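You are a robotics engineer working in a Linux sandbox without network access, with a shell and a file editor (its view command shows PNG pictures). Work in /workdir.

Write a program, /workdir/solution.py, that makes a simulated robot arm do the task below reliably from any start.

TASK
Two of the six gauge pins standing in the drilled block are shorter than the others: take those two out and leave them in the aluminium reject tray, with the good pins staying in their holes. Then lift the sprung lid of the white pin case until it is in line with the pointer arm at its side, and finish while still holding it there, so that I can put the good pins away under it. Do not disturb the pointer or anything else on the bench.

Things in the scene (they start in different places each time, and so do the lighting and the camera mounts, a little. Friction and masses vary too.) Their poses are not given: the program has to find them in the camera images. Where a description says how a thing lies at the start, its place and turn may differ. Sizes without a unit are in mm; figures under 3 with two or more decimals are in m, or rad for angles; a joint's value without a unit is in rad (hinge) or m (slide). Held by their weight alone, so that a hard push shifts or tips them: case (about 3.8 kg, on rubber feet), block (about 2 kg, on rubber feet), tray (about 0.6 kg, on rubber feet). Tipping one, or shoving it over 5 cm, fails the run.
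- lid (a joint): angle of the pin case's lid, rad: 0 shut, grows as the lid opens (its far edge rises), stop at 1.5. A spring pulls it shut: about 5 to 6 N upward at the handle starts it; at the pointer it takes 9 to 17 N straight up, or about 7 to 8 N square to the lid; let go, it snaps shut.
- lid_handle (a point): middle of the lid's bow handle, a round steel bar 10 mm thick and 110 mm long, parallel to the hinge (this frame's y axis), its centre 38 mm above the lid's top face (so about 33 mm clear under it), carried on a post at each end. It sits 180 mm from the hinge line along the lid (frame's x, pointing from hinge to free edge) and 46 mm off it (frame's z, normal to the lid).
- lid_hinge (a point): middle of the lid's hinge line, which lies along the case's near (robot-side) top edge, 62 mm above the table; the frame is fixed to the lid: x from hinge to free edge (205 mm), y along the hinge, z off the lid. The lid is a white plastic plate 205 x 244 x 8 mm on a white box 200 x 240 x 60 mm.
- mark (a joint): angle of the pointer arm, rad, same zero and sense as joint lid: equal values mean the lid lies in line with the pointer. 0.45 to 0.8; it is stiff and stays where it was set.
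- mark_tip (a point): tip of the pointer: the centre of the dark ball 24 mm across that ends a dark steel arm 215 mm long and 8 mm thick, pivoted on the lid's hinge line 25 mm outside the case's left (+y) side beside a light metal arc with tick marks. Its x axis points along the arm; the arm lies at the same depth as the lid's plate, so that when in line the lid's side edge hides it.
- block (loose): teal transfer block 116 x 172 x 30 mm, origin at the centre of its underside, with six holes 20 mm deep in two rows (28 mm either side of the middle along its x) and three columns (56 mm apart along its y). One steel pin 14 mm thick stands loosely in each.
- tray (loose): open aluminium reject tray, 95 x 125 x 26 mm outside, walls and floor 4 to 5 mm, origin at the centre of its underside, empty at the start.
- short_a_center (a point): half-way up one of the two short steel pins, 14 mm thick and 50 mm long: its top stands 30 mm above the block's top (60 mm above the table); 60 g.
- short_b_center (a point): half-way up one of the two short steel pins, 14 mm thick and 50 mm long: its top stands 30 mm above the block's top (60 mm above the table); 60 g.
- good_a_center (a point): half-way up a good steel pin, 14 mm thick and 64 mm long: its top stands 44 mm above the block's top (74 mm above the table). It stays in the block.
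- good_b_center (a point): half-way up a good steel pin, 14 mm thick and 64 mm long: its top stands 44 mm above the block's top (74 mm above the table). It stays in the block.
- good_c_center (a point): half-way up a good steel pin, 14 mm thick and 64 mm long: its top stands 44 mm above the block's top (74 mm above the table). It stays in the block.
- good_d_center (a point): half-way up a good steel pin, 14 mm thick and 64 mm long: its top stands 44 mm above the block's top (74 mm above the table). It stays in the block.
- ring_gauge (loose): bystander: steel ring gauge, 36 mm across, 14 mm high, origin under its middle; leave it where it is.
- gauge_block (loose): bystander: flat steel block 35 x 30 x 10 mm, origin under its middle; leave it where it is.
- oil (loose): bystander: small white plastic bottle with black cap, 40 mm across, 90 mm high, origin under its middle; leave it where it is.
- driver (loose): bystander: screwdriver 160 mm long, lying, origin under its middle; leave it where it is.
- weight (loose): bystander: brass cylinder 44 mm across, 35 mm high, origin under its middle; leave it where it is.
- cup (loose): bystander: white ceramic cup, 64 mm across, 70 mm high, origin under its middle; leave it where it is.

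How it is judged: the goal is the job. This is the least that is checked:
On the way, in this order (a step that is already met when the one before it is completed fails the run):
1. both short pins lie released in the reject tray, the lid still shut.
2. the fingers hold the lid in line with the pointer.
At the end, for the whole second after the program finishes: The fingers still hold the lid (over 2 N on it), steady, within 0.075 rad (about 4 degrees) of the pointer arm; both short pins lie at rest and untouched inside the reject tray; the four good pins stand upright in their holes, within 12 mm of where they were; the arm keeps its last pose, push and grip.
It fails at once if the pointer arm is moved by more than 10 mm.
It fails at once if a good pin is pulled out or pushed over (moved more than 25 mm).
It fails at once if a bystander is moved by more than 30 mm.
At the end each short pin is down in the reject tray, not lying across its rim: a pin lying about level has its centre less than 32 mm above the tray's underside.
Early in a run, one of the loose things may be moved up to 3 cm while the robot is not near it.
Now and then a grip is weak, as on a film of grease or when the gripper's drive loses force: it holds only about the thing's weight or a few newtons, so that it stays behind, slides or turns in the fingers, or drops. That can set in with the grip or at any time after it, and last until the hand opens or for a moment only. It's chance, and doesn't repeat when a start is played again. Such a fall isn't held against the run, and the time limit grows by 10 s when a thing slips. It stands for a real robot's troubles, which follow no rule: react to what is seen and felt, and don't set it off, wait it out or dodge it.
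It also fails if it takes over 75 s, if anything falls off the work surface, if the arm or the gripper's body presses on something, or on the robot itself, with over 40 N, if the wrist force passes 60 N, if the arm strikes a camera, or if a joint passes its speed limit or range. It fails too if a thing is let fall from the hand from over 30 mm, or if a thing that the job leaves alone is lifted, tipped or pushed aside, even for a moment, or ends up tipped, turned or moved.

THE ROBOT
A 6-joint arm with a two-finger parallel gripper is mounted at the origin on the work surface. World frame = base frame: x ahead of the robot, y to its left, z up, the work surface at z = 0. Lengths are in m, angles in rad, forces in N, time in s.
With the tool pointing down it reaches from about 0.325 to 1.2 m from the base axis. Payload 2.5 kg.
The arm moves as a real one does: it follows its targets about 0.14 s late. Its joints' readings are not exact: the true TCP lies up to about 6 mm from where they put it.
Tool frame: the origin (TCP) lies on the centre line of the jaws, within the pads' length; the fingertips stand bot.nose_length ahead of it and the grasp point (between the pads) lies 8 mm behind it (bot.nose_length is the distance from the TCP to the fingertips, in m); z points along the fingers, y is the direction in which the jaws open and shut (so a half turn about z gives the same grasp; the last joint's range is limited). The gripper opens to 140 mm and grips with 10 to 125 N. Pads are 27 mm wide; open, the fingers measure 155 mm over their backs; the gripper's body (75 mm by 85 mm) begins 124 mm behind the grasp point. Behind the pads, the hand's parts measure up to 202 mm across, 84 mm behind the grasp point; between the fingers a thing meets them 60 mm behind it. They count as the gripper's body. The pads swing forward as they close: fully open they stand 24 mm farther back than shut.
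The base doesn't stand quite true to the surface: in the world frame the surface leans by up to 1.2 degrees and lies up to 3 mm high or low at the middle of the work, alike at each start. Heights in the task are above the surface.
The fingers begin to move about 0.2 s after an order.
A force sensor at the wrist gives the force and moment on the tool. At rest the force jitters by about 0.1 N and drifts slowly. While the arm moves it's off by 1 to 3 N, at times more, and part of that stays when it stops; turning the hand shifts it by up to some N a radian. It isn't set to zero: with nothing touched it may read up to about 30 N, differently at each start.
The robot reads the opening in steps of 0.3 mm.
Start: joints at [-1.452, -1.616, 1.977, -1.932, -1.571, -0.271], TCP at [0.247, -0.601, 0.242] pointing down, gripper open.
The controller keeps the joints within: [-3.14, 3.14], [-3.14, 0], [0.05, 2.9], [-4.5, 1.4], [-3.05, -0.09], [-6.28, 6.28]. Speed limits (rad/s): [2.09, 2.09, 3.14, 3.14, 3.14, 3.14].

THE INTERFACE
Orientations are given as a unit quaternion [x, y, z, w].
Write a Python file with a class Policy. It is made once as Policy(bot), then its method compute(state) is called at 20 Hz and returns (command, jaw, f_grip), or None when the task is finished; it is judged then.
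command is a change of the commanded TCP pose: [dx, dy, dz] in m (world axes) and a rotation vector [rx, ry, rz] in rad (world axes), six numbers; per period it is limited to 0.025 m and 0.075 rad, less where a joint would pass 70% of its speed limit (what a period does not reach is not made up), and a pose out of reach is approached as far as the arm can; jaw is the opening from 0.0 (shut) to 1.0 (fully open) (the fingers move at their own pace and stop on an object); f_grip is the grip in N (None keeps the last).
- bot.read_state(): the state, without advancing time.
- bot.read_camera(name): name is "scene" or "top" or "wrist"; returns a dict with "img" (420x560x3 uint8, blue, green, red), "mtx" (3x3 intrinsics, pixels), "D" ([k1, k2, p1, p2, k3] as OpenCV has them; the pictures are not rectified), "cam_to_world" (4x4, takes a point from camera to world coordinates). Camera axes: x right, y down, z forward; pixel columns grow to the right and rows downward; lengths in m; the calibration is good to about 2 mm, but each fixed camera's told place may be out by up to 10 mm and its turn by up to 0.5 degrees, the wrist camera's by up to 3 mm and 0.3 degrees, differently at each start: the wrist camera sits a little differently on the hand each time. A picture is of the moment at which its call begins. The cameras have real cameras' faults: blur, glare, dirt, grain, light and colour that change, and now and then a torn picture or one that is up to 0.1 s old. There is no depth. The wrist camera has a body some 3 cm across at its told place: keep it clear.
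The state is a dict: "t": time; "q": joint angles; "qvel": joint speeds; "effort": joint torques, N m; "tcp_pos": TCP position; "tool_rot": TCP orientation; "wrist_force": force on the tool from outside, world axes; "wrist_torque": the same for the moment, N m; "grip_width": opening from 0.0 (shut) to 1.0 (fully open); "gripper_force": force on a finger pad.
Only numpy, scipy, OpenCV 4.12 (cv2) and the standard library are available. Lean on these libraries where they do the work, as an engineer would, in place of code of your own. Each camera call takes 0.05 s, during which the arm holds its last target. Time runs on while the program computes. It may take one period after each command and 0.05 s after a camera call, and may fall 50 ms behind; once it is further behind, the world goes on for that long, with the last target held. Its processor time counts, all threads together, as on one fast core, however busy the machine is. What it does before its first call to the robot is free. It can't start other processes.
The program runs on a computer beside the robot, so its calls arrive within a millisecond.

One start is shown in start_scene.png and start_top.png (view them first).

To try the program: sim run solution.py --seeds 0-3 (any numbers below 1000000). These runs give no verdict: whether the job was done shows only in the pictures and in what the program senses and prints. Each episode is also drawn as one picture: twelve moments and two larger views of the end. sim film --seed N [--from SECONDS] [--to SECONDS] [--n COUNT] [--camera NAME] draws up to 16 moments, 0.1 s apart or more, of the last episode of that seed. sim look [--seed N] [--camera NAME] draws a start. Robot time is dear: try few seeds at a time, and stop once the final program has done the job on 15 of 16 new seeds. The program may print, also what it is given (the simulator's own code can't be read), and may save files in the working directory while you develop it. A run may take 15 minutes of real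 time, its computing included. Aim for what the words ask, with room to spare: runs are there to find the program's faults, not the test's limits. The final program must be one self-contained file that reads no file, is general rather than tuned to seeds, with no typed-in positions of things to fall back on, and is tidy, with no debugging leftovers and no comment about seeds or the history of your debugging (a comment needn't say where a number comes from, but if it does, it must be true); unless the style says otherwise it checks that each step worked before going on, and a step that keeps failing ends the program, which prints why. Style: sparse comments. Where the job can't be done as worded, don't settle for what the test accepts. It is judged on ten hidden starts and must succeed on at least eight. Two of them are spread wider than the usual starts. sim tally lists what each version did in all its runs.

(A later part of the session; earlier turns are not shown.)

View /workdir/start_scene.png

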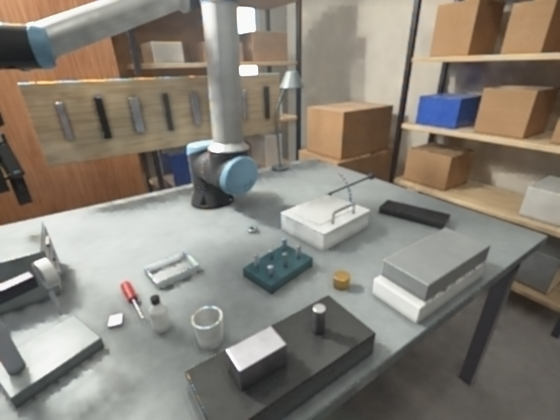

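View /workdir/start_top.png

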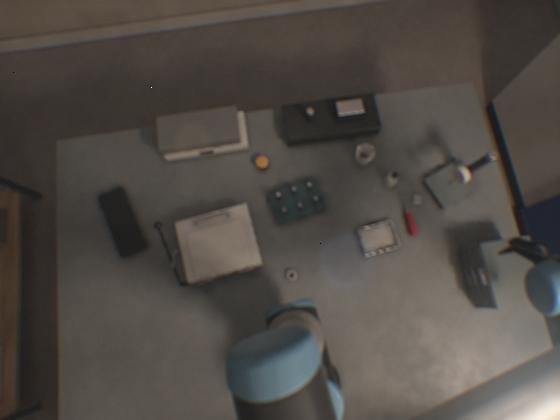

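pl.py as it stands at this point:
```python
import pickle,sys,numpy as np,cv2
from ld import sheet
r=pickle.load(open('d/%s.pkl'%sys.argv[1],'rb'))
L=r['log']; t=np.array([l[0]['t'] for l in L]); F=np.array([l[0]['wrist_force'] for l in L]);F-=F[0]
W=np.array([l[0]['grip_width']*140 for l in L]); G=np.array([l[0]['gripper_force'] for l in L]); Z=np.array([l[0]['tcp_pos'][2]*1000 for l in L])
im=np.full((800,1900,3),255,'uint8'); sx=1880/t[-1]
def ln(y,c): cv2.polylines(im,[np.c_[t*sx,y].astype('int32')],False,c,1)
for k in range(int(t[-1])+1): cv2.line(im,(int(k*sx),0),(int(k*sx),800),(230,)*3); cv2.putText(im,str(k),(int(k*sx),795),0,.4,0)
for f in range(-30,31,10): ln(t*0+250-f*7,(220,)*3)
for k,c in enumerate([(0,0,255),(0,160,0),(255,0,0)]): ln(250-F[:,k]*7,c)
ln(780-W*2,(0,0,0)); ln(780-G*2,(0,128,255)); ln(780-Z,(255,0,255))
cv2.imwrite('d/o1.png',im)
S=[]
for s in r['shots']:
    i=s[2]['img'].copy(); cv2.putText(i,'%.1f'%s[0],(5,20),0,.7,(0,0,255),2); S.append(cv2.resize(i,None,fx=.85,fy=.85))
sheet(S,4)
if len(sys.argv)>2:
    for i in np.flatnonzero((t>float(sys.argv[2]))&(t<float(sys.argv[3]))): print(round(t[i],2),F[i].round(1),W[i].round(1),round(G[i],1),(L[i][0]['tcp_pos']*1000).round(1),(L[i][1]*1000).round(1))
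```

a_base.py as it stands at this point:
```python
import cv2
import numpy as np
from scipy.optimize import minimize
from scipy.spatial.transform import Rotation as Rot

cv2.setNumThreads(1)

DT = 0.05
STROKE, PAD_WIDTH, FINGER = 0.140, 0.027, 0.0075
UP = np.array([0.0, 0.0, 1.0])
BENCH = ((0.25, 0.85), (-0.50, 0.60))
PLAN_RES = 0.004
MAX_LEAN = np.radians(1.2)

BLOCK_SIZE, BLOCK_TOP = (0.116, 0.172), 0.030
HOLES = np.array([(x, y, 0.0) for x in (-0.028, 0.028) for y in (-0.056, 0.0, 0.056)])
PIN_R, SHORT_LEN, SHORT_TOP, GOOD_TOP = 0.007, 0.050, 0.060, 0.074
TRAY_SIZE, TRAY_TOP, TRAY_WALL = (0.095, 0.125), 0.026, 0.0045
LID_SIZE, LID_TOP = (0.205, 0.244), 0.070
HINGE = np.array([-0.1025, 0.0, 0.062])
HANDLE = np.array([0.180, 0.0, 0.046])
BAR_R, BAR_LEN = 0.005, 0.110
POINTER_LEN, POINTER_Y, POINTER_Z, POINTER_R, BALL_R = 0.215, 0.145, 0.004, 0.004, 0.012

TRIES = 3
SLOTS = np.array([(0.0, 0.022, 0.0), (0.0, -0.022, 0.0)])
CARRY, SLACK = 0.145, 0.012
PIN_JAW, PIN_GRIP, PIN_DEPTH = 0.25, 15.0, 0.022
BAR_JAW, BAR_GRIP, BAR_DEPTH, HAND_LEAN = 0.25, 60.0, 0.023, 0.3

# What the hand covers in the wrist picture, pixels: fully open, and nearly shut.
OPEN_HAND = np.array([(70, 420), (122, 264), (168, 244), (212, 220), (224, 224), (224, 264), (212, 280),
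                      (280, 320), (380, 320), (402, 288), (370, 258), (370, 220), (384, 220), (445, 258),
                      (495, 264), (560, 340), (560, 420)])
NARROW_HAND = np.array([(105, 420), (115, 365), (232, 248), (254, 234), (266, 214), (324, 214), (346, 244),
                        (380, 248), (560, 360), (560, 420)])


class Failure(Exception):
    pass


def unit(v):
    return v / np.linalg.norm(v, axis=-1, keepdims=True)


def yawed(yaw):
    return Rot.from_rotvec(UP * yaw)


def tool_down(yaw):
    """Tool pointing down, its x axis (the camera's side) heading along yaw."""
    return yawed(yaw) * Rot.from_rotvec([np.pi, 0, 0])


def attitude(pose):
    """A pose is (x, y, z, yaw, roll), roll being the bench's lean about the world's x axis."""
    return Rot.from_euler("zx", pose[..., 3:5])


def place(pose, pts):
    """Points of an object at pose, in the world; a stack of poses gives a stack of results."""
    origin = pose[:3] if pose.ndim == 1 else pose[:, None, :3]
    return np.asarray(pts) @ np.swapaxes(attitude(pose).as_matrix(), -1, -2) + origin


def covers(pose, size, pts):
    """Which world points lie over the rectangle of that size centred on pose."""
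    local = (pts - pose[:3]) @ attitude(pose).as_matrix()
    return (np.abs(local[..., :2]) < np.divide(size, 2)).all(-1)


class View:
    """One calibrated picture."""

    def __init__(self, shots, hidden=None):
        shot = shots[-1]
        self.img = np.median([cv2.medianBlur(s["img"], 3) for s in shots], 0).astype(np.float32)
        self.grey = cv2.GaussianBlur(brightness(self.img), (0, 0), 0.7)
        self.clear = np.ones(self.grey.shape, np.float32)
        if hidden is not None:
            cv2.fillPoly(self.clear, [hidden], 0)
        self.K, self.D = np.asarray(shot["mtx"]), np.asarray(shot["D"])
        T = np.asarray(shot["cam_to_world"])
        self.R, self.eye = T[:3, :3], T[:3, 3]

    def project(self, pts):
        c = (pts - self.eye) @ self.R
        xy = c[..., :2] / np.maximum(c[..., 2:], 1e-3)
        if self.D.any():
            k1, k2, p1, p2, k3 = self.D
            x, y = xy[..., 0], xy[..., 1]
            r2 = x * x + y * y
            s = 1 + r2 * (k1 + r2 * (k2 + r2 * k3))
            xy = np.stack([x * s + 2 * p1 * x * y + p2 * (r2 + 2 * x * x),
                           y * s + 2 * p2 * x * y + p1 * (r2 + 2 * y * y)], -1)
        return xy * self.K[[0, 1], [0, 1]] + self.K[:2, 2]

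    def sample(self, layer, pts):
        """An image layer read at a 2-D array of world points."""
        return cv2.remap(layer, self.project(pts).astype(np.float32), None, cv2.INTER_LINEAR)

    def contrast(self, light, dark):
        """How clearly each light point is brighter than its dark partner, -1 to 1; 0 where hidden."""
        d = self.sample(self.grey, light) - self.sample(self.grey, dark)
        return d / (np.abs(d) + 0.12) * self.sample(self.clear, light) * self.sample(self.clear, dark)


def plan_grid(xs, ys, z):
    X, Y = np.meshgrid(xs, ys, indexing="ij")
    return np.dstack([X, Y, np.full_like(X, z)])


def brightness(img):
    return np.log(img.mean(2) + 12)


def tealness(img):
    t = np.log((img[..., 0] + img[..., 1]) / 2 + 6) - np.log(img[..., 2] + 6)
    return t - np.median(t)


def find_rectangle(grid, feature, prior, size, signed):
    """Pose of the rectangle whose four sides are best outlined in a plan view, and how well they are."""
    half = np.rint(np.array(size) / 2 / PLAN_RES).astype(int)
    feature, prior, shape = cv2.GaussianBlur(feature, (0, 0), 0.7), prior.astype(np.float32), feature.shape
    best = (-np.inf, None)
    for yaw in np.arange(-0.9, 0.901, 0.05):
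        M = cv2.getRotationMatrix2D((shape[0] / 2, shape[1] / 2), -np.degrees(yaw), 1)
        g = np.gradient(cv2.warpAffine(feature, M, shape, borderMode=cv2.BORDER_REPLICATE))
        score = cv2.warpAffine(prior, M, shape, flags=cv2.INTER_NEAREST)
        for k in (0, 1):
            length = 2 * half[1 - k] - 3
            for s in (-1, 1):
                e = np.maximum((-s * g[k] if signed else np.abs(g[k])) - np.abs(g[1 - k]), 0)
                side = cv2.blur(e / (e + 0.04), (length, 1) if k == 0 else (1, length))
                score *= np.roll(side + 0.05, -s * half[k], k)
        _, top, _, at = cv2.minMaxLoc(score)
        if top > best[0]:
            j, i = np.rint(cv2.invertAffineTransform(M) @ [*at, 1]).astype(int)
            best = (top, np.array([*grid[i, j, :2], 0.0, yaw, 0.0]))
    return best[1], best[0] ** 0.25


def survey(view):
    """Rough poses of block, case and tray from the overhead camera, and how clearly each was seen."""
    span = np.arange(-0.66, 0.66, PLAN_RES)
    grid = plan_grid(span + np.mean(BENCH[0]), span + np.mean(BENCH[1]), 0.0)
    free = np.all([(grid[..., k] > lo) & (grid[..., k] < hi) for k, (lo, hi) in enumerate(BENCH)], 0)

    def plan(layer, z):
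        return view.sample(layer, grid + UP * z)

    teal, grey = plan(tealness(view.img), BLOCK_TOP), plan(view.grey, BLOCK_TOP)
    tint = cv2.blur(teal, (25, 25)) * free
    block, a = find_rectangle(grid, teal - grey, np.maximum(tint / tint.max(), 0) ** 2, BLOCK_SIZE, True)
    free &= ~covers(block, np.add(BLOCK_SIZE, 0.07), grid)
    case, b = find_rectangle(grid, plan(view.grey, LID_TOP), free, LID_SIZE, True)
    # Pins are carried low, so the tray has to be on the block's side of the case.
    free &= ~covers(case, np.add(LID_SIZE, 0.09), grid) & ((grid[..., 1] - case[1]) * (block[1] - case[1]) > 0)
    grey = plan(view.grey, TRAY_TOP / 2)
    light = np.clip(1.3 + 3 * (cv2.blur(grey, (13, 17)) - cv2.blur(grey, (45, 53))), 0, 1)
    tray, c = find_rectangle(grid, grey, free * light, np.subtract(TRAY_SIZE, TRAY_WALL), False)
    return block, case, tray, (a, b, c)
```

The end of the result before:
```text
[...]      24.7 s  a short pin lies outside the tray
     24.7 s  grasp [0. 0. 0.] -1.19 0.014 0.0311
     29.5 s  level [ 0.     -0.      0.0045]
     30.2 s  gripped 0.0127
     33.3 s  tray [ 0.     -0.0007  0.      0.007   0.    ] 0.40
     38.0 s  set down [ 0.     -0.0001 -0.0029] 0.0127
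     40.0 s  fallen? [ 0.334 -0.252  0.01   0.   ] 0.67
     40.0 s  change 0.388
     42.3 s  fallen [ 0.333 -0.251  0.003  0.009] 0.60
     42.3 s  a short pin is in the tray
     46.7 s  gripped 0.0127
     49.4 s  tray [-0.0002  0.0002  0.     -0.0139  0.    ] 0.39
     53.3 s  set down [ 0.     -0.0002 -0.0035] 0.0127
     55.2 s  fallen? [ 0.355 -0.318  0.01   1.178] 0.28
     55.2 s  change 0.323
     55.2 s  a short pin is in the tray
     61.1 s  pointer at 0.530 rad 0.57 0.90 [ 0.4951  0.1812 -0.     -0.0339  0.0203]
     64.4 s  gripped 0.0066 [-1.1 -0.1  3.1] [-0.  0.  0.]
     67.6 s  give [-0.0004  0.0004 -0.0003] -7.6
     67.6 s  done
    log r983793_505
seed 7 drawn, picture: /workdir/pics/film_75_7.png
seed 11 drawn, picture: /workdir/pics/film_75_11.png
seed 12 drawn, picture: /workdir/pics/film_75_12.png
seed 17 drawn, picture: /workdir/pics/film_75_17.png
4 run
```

```bash
cd /workdir; python3 pl.py r980854_609; cp d/o.png d/o2.png; python3 - <<'E'
exec(open('t3.py').read())
ims=[]
for n in ('r4888_139','r9065_520','r983793_505'):
    r=R(n); a=float([m for t,m in r['msgs'] if 'pointer' in m][0].split()[2])
    S=[W(s) for s in r['shots'] if s[1]=='scene']
    for v,ang,dr in zip(S+S[-1:],(0,0,a,a),(1,1,0,1)):
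        u=v.project(r['case'][:3]+UP*.13).astype(int)
        im=cv2.resize(v.img[u[1]-60:u[1]+60,u[0]-60:u[0]+60].astype('uint8'),None,fx=4,fy=4,interpolation=cv2.INTER_CUBIC)
        P=np.vstack([on_lid(np.r_[r['case'],ang][None],outline(LID_SIZE,.008,0,5,1)+[.1025,0,0])[0],on_lid(np.r_[r['case'],a][None],np.array([(x,POINTER_Y,POINTER_Z) for x in (0,.1,.215)]))[0]])
        if dr:
          for p in (v.project(P)-u+60+.5)*4-.5: cv2.circle(im,tuple(np.rint(p).astype(int).tolist()),2,(0,0,255),-1)
        ims.append(im)
sheet(ims,4)
E
```

View /workdir/d/o2.png

View /workdir/d/o.png

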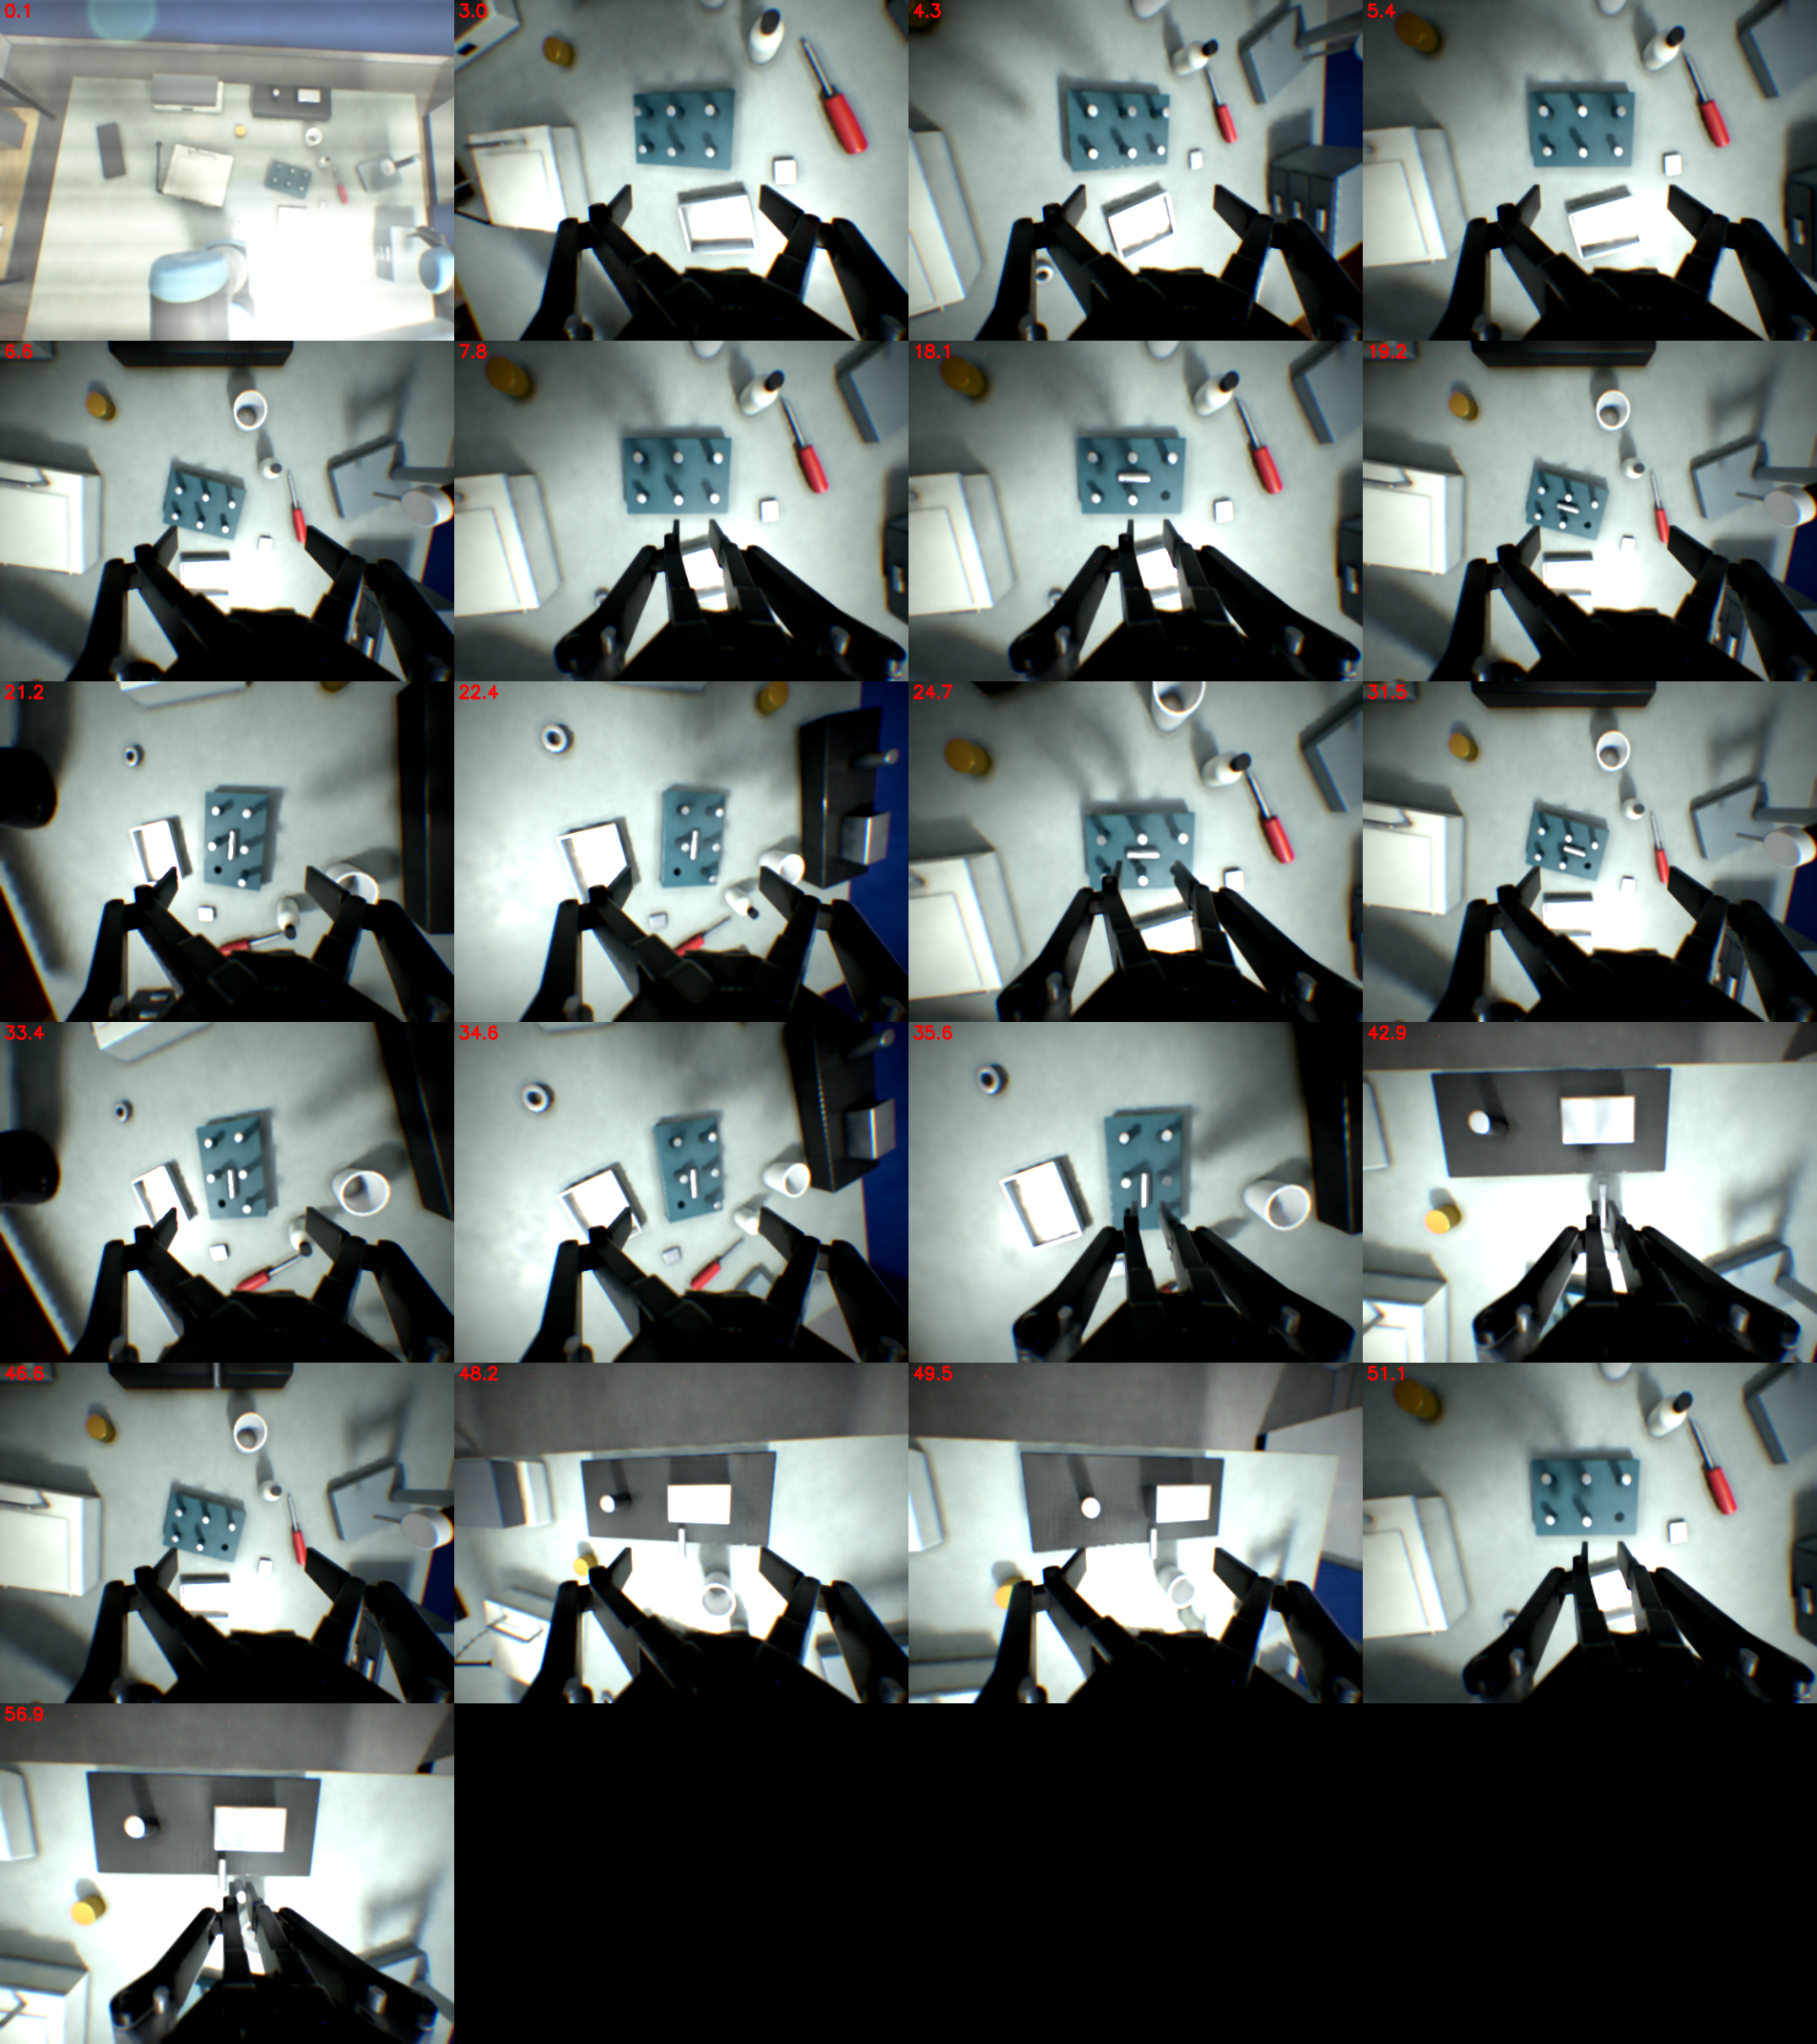

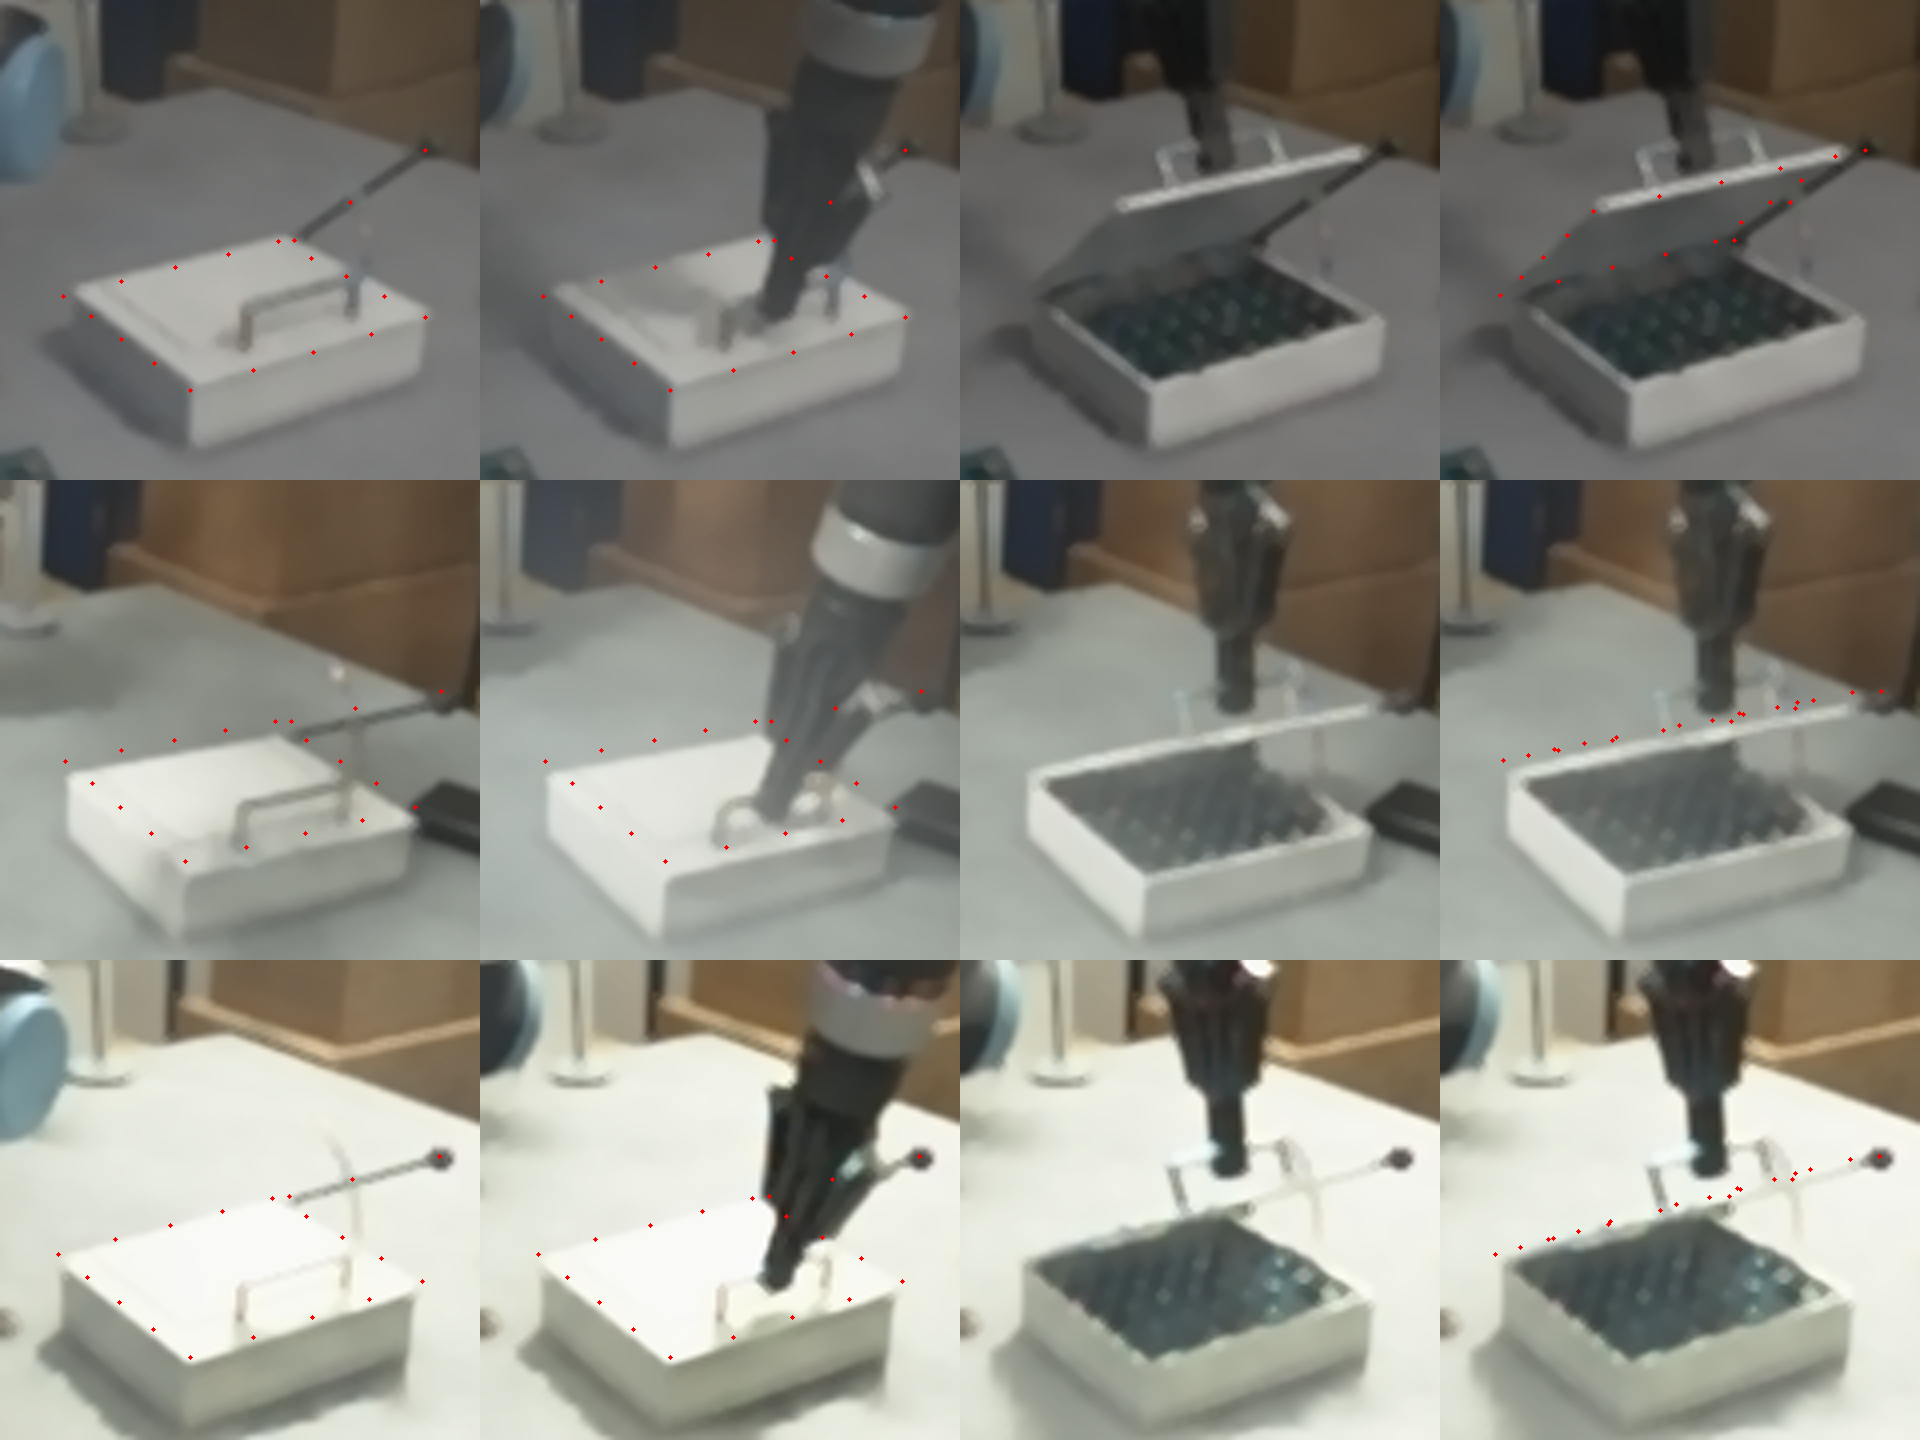

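```bash
cd /workdir; python3 pl.py r980854_609 28.4 30.6 | cut -c1-70; python3 - <<'E'
s=open('a_base.py').read()
a=s.index('def find_rectangle')
s=s[:a]+'''def rectangle_map(feature, size, signed):
    """Per cell of a plan view, how well a rectangle's four sides are outlined around it, and at what yaw."""
    half = np.rint(np.array(size) / 2 / PLAN_RES).astype(int)
    feature, shape = cv2.GaussianBlur(feature, (0, 0), 0.7), feature.shape
    yaws, scores = np.arange(-0.9, 0.901, 0.06), []
    for yaw in yaws:
        M = cv2.getRotationMatrix2D((shape[0] / 2, shape[1] / 2), -np.degrees(yaw), 1)
        g = np.gradient(cv2.warpAffine(feature, M, shape, borderMode=cv2.BORDER_REPLICATE))
        score = 1
        for k in (0, 1):
            length = 2 * half[1 - k] - 3
            for s in (-1, 1):
                e = np.maximum((-s * g[k] if signed else np.abs(g[k])) - np.abs(g[1 - k]), 0)
                side = cv2.blur(e / (e + 0.04), (length, 1) if k == 0 else (1, length))
                score = score * np.roll(side + 0.05, -int(s * half[k]), k)
        scores.append(cv2.warpAffine(score, M, shape, flags=cv2.WARP_INVERSE_MAP | cv2.INTER_LINEAR))
    return np.max(scores, 0) ** 0.25, yaws[np.argmax(scores, 0)]


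def vote(grid, maps, free):
    """The pose best supported by the cameras' maps together, which may be some cells out of register."""
    window = np.ones((11, 11), np.uint8)
    support = sum(cv2.dilate(score * free, window) for score, _ in maps) / len(maps)
    near = cv2.dilate((support == support.max()).astype(np.uint8), window) * free
    score, yaw = max(maps, key=lambda m: (m[0] * near).max())
    cell = np.unravel_index((score * near).argmax(), free.shape)
    return np.array([*grid[cell], yaw[cell], 0.0]), support.max()


def survey(views):
    """Rough block and case, and candidates for the tray, from the fixed cameras; each is (pose, support)."""
    span = np.arange(-0.66, 0.66, PLAN_RES)
    grid = plan_grid(span + np.mean(BENCH[0]), span + np.mean(BENCH[1]), 0.0)
    free = np.all([(grid[..., k] > lo) & (grid[..., k] < hi) for k, (lo, hi) in enumerate(BENCH)], 0)
    blocks, cases, trays = [], [], []
    for view in views:
        grey, teal = (view.sample(layer, grid + UP * BLOCK_TOP) for layer in (view.grey, tealness(view.img)))
        tint = np.maximum(cv2.blur(teal, (25, 25)) - cv2.blur(teal, (75, 75)), 0) * free
        score, yaw = rectangle_map(teal - grey, BLOCK_SIZE, True)
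        blocks.append((score * np.sqrt(tint / (tint.max() + 1e-9)), yaw))
        cases.append(rectangle_map(view.sample(view.grey, grid + UP * LID_TOP), LID_SIZE, True))
        grey = view.sample(view.grey, grid + UP * TRAY_TOP)
        light = np.clip(1.3 + 3 * (cv2.blur(grey, (13, 17)) - cv2.blur(grey, (45, 53))), 0, 1)
        score, yaw = rectangle_map(grey, np.subtract(TRAY_SIZE, TRAY_WALL), False)
        trays.append((score * light ** 0.25, yaw))
    block = vote(grid, blocks, free)
    free &= ~covers(block[0], np.add(BLOCK_SIZE, 0.07), grid)
    case = vote(grid, cases, free)
    # Pins are carried low, so the tray has to be on the block's side of the case.
    free &= (grid[..., 1] - case[0][1]) * (block[0][1] - case[0][1]) > 0
    free &= ~covers(case[0], np.add(LID_SIZE, 0.09), grid)
    candidates = []
    for _ in range(4):
        candidates.append(vote(grid, trays, free))
        free &= ~covers(candidates[-1][0], (0.12, 0.12), grid)
    return block, case, candidates
'''
open('a_base.py','w').write(s)
E
python3 - <<'E'
exec(open('t3.py').read())
import time
ims=[]
g=plan_grid(np.arange(.8,.25,-.004),np.arange(.6,-.5,-.004),.02)
S=[]
for f in sorted(glob.glob('d/q*.pkl'))+sorted(glob.glob('d/p*.pkl')):
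    d=pickle.load(open(f,'rb')); S.append([View(d[k] if 'q' in f[2] else [d[k]]) for k in ('top','scene')])
S.append([W(R('r980854_609')['shots'][0]),S[1][1]])
for vs in S:
    v=vs[0];t=time.time()
    b,c,T=survey(vs)
    im=v.sample(v.img,g).astype('uint8')
    for p,sz,col in((b[0],BLOCK_SIZE,(0,255,0)),(c[0],LID_SIZE,(255,0,0)),(T[0][0],TRAY_SIZE,(0,0,255))):
        for P in place(p,outline(sz,0,0,3)): cv2.circle(im,(int((.6-P[1])/.004),int((.8-P[0])/.004)),1,col,-1)
    ims.append(im); print(np.round([b[1],c[1]]+[x[1] for x in T[:2]],2),end='')
print(time.time()-t)
sheet(ims,7)
E
```

View /workdir/d/o.png

```text
28.41 [ 0.6 -0.   0.4] 62.1 0.0 [ 526.6 -214.2   30.5] [ 526.6 -214.3 
28.46 [0.7 0.4 0.3] 62.1 0.0 [ 526.6 -214.2   30.7] [ 526.6 -214.3   3
28.51 [0.6 0.4 0.3] 62.1 0.0 [ 526.6 -214.2   30.8] [ 526.6 -214.3   3
28.56 [0.6 0.3 0.3] 62.1 0.0 [ 526.6 -214.3   30.9] [ 526.6 -214.3   3
28.61 [0.5 0.2 0.5] 62.1 0.0 [ 526.6 -214.2   31. ] [ 526.6 -214.3   3
28.66 [0.9 0.2 0.2] 62.1 0.0 [ 526.6 -214.3   31. ] [ 526.6 -214.3   3
28.71 [0.8 0.2 0.4] 62.1 0.0 [ 526.6 -214.2   31. ] [ 526.6 -214.3   3
28.76 [0.4 0.3 0.5] 62.1 0.0 [ 526.6 -214.2   31. ] [ 526.6 -214.3   3
28.81 [1.  0.8 0.1] 52.2 0.0 [ 526.6 -214.2   31. ] [ 526.6 -214.3   3
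28.86 [-0.9  3.1  6.7] 49.1 16.8 [ 526.7 -214.2   31.1] [ 526.6 -214.2
28.91 [-0.5  2.8  5.7] 49.1 16.6 [ 526.7 -214.2   31.1] [ 526.6 -214.2
28.96 [-0.8  2.6  5.5] 49.1 16.5 [ 526.7 -214.2   31.1] [ 526.6 -214.2
29.01 [0.7 0.4 3.5] 49.1 16.9 [ 526.7 -214.2   31.1] [ 526.6 -214.2   
29.06 [0.7 0.8 2.7] 49.1 16.7 [ 526.7 -214.2   31.1] [ 526.6 -214.2   
29.11 [1.1 0.4 0.6] 49.7 4.3 [ 526.7 -214.3   31.1] [ 526.6 -214.2   3
29.16 [1.  0.4 1. ] 50.0 3.5 [ 526.7 -214.3   31.1] [ 526.6 -214.2   3
29.21 [1.  0.4 1.4] 50.0 3.2 [ 526.7 -214.3   31.1] [ 526.6 -214.2   3
29.26 [1.3 0.3 1.3] 50.0 3.1 [ 526.7 -214.3   31.1] [ 526.6 -214.2   3
29.31 [1.1 0.3 1.1] 50.0 3.1 [ 526.6 -214.3   31.1] [ 526.6 -214.2   3
29.36 [1.1 0.3 0.6] 50.0 2.9 [ 526.6 -214.3   31.1] [ 526.6 -214.2   3
29.41 [ 0.8  0.3 -0.1] 50.0 2.5 [ 526.6 -214.2   31.2] [ 526.6 -214.2 
29.46 [ 1.   0.3 -0.2] 50.0 2.4 [ 526.5 -214.2   31.6] [ 526.6 -214.2 
29.51 [0.8 0.2 0. ] 50.0 2.3 [ 526.5 -214.1   32.4] [ 526.6 -214.2   3
29.56 [0.9 0.1 0.1] 50.0 2.3 [ 526.5 -214.1   33.8] [ 526.6 -214.2   4
29.61 [ 1.  -0.3 -0.8] 49.7 2.9 [ 526.5 -214.1   35.7] [ 526.6 -214.2 
29.66 [ 1.   0.3 -0.5] 49.7 3.1 [ 526.5 -214.2   38. ] [ 526.6 -214.2 
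29.71 [ 1.   0.  -0.3] 49.7 3.1 [ 526.5 -214.2   40.5] [ 526.6 -214.2 
29.76 [ 0.8  0.7 -0. ] 49.1 3.0 [ 526.6 -214.2   43.2] [ 526.6 -214.2 
29.81 [1.7 1.1 0.7] 32.3 0.2 [ 526.6 -214.2   45.9] [ 526.6 -214.2   5
29.86 [1.7 0.4 1.1] 12.1 0.0 [ 526.6 -214.2   48.5] [ 526.6 -214.2   5
29.91 [1.4 0.5 0.4] 0.6 0.0 [ 526.6 -214.3   50.8] [ 526.6 -214.2   55
29.96 [0.8 0.5 1.1] 0.0 0.0 [ 526.7 -214.3   52.7] [ 526.6 -214.2   56
30.01 [0.9 0.4 0.9] 0.0 0.0 [ 526.7 -214.3   54.1] [ 526.6 -214.2   56
30.06 [ 0.8 -0.   0.5] 0.0 0.0 [ 526.7 -214.3   55. ] [ 526.6 -214.2  
30.11 [0.7 0.4 0.1] 0.0 0.0 [ 526.6 -214.3   55.7] [ 526.6 -214.2   63
30.16 [ 0.7 -0.  -0.8] 0.0 0.0 [ 526.5 -214.2   56.6] [ 526.6 -214.2  
30.21 [ 0.5  0.4 -1.8] 0.0 0.0 [ 526.4 -214.1   58.8] [ 526.6 -214.2  
30.26 [ 0.8  0.5 -1.9] 0.0 0.0 [ 526.3 -214.    62.9] [ 526.6 -214.2  
30.31 [ 1.1  0.6 -1.5] 0.0 0.0 [ 526.3 -214.    69.6] [ 526.6 -214.2  
30.36 [-0.3 -1.1 -1. ] 0.0 0.0 [ 526.3 -214.1   78.6] [ 526.6 -214.2  
30.41 [ 1.5  1.1 -0.8] 0.0 0.0 [ 526.5 -214.2   89.3] [ 526.6 -214.2  
30.46 [-0.4  1.   1. ] 0.0 0.0 [ 526.7 -214.4  100.6] [ 526.6 -214.2  
30.51 [0.2 1.5 0.4] 0.0 0.0 [ 526.9 -214.5  111.2] [ 526.6 -214.2  134
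30.56 [1.2 0.4 2.3] 0.0 0.0 [ 527.1 -214.6  120. ] [ 526.6 -214.2  135
[0.6  0.62 0.63 0.39][0.56 0.51 0.49 0.44][0.55 0.52 0.52 0.36][0.45 0.58 0.57 0.44][0.46 0.62 0.61 0.42][0.49 0.72 0.6  0.44][0.47 0.6  0.42 0.37][0.62 0.53 0.47 0.4 ][0.51 0.62 0.65 0.42][0.53 0.58 0.61 0.41][0.57 0.71 0.49 0.41][0.44 0.57 0.54 0.32][0.49 0.61 0.53 0.41][0.45 0.66 0.59 0.49][0.53 0.74 0.58 0.44][0.44 0.72 0.53 0.48][0.58 0.57 0.57 0.41][0.59 0.68 0.65 0.44][0.48 0.62 0.57 0.41][0.56 0.57 0.54 0.37][0.45 0.62 0.55 0.4 ][0.57 0.62 0.59 0.45][0.58 0.53 0.56 0.41][0.54 0.7  0.54 0.41][0.53 0.62 0.54 0.47][0.48 0.58 0.51 0.44][0.55 0.64 0.57 0.37][0.55 0.56 0.57 0.37][0.41 0.58 0.55 0.4 ][0.43 0.67 0.55 0.39][0.59 0.53 0.6  0.41][0.58 0.61 0.58 0.47][0.64 0.61 0.58 0.44][0.51 0.67 0.61 0.43][0.46 0.53 0.6  0.39][0.47 0.63 0.57 0.36][0.56 0.58 0.49 0.39][0.47 0.46 0.61 0.39][0.6  0.58 0.6  0.41][0.41 0.63 0.53 0.41][0.55 0.62 0.58 0.4 ][0.59 0.61 0.61 0.43][0.52 0.63 0.62 0.41][0.5  0.65 0.59 0.42][0.57 0.52 0.43 0.38]1.377016305923462
```

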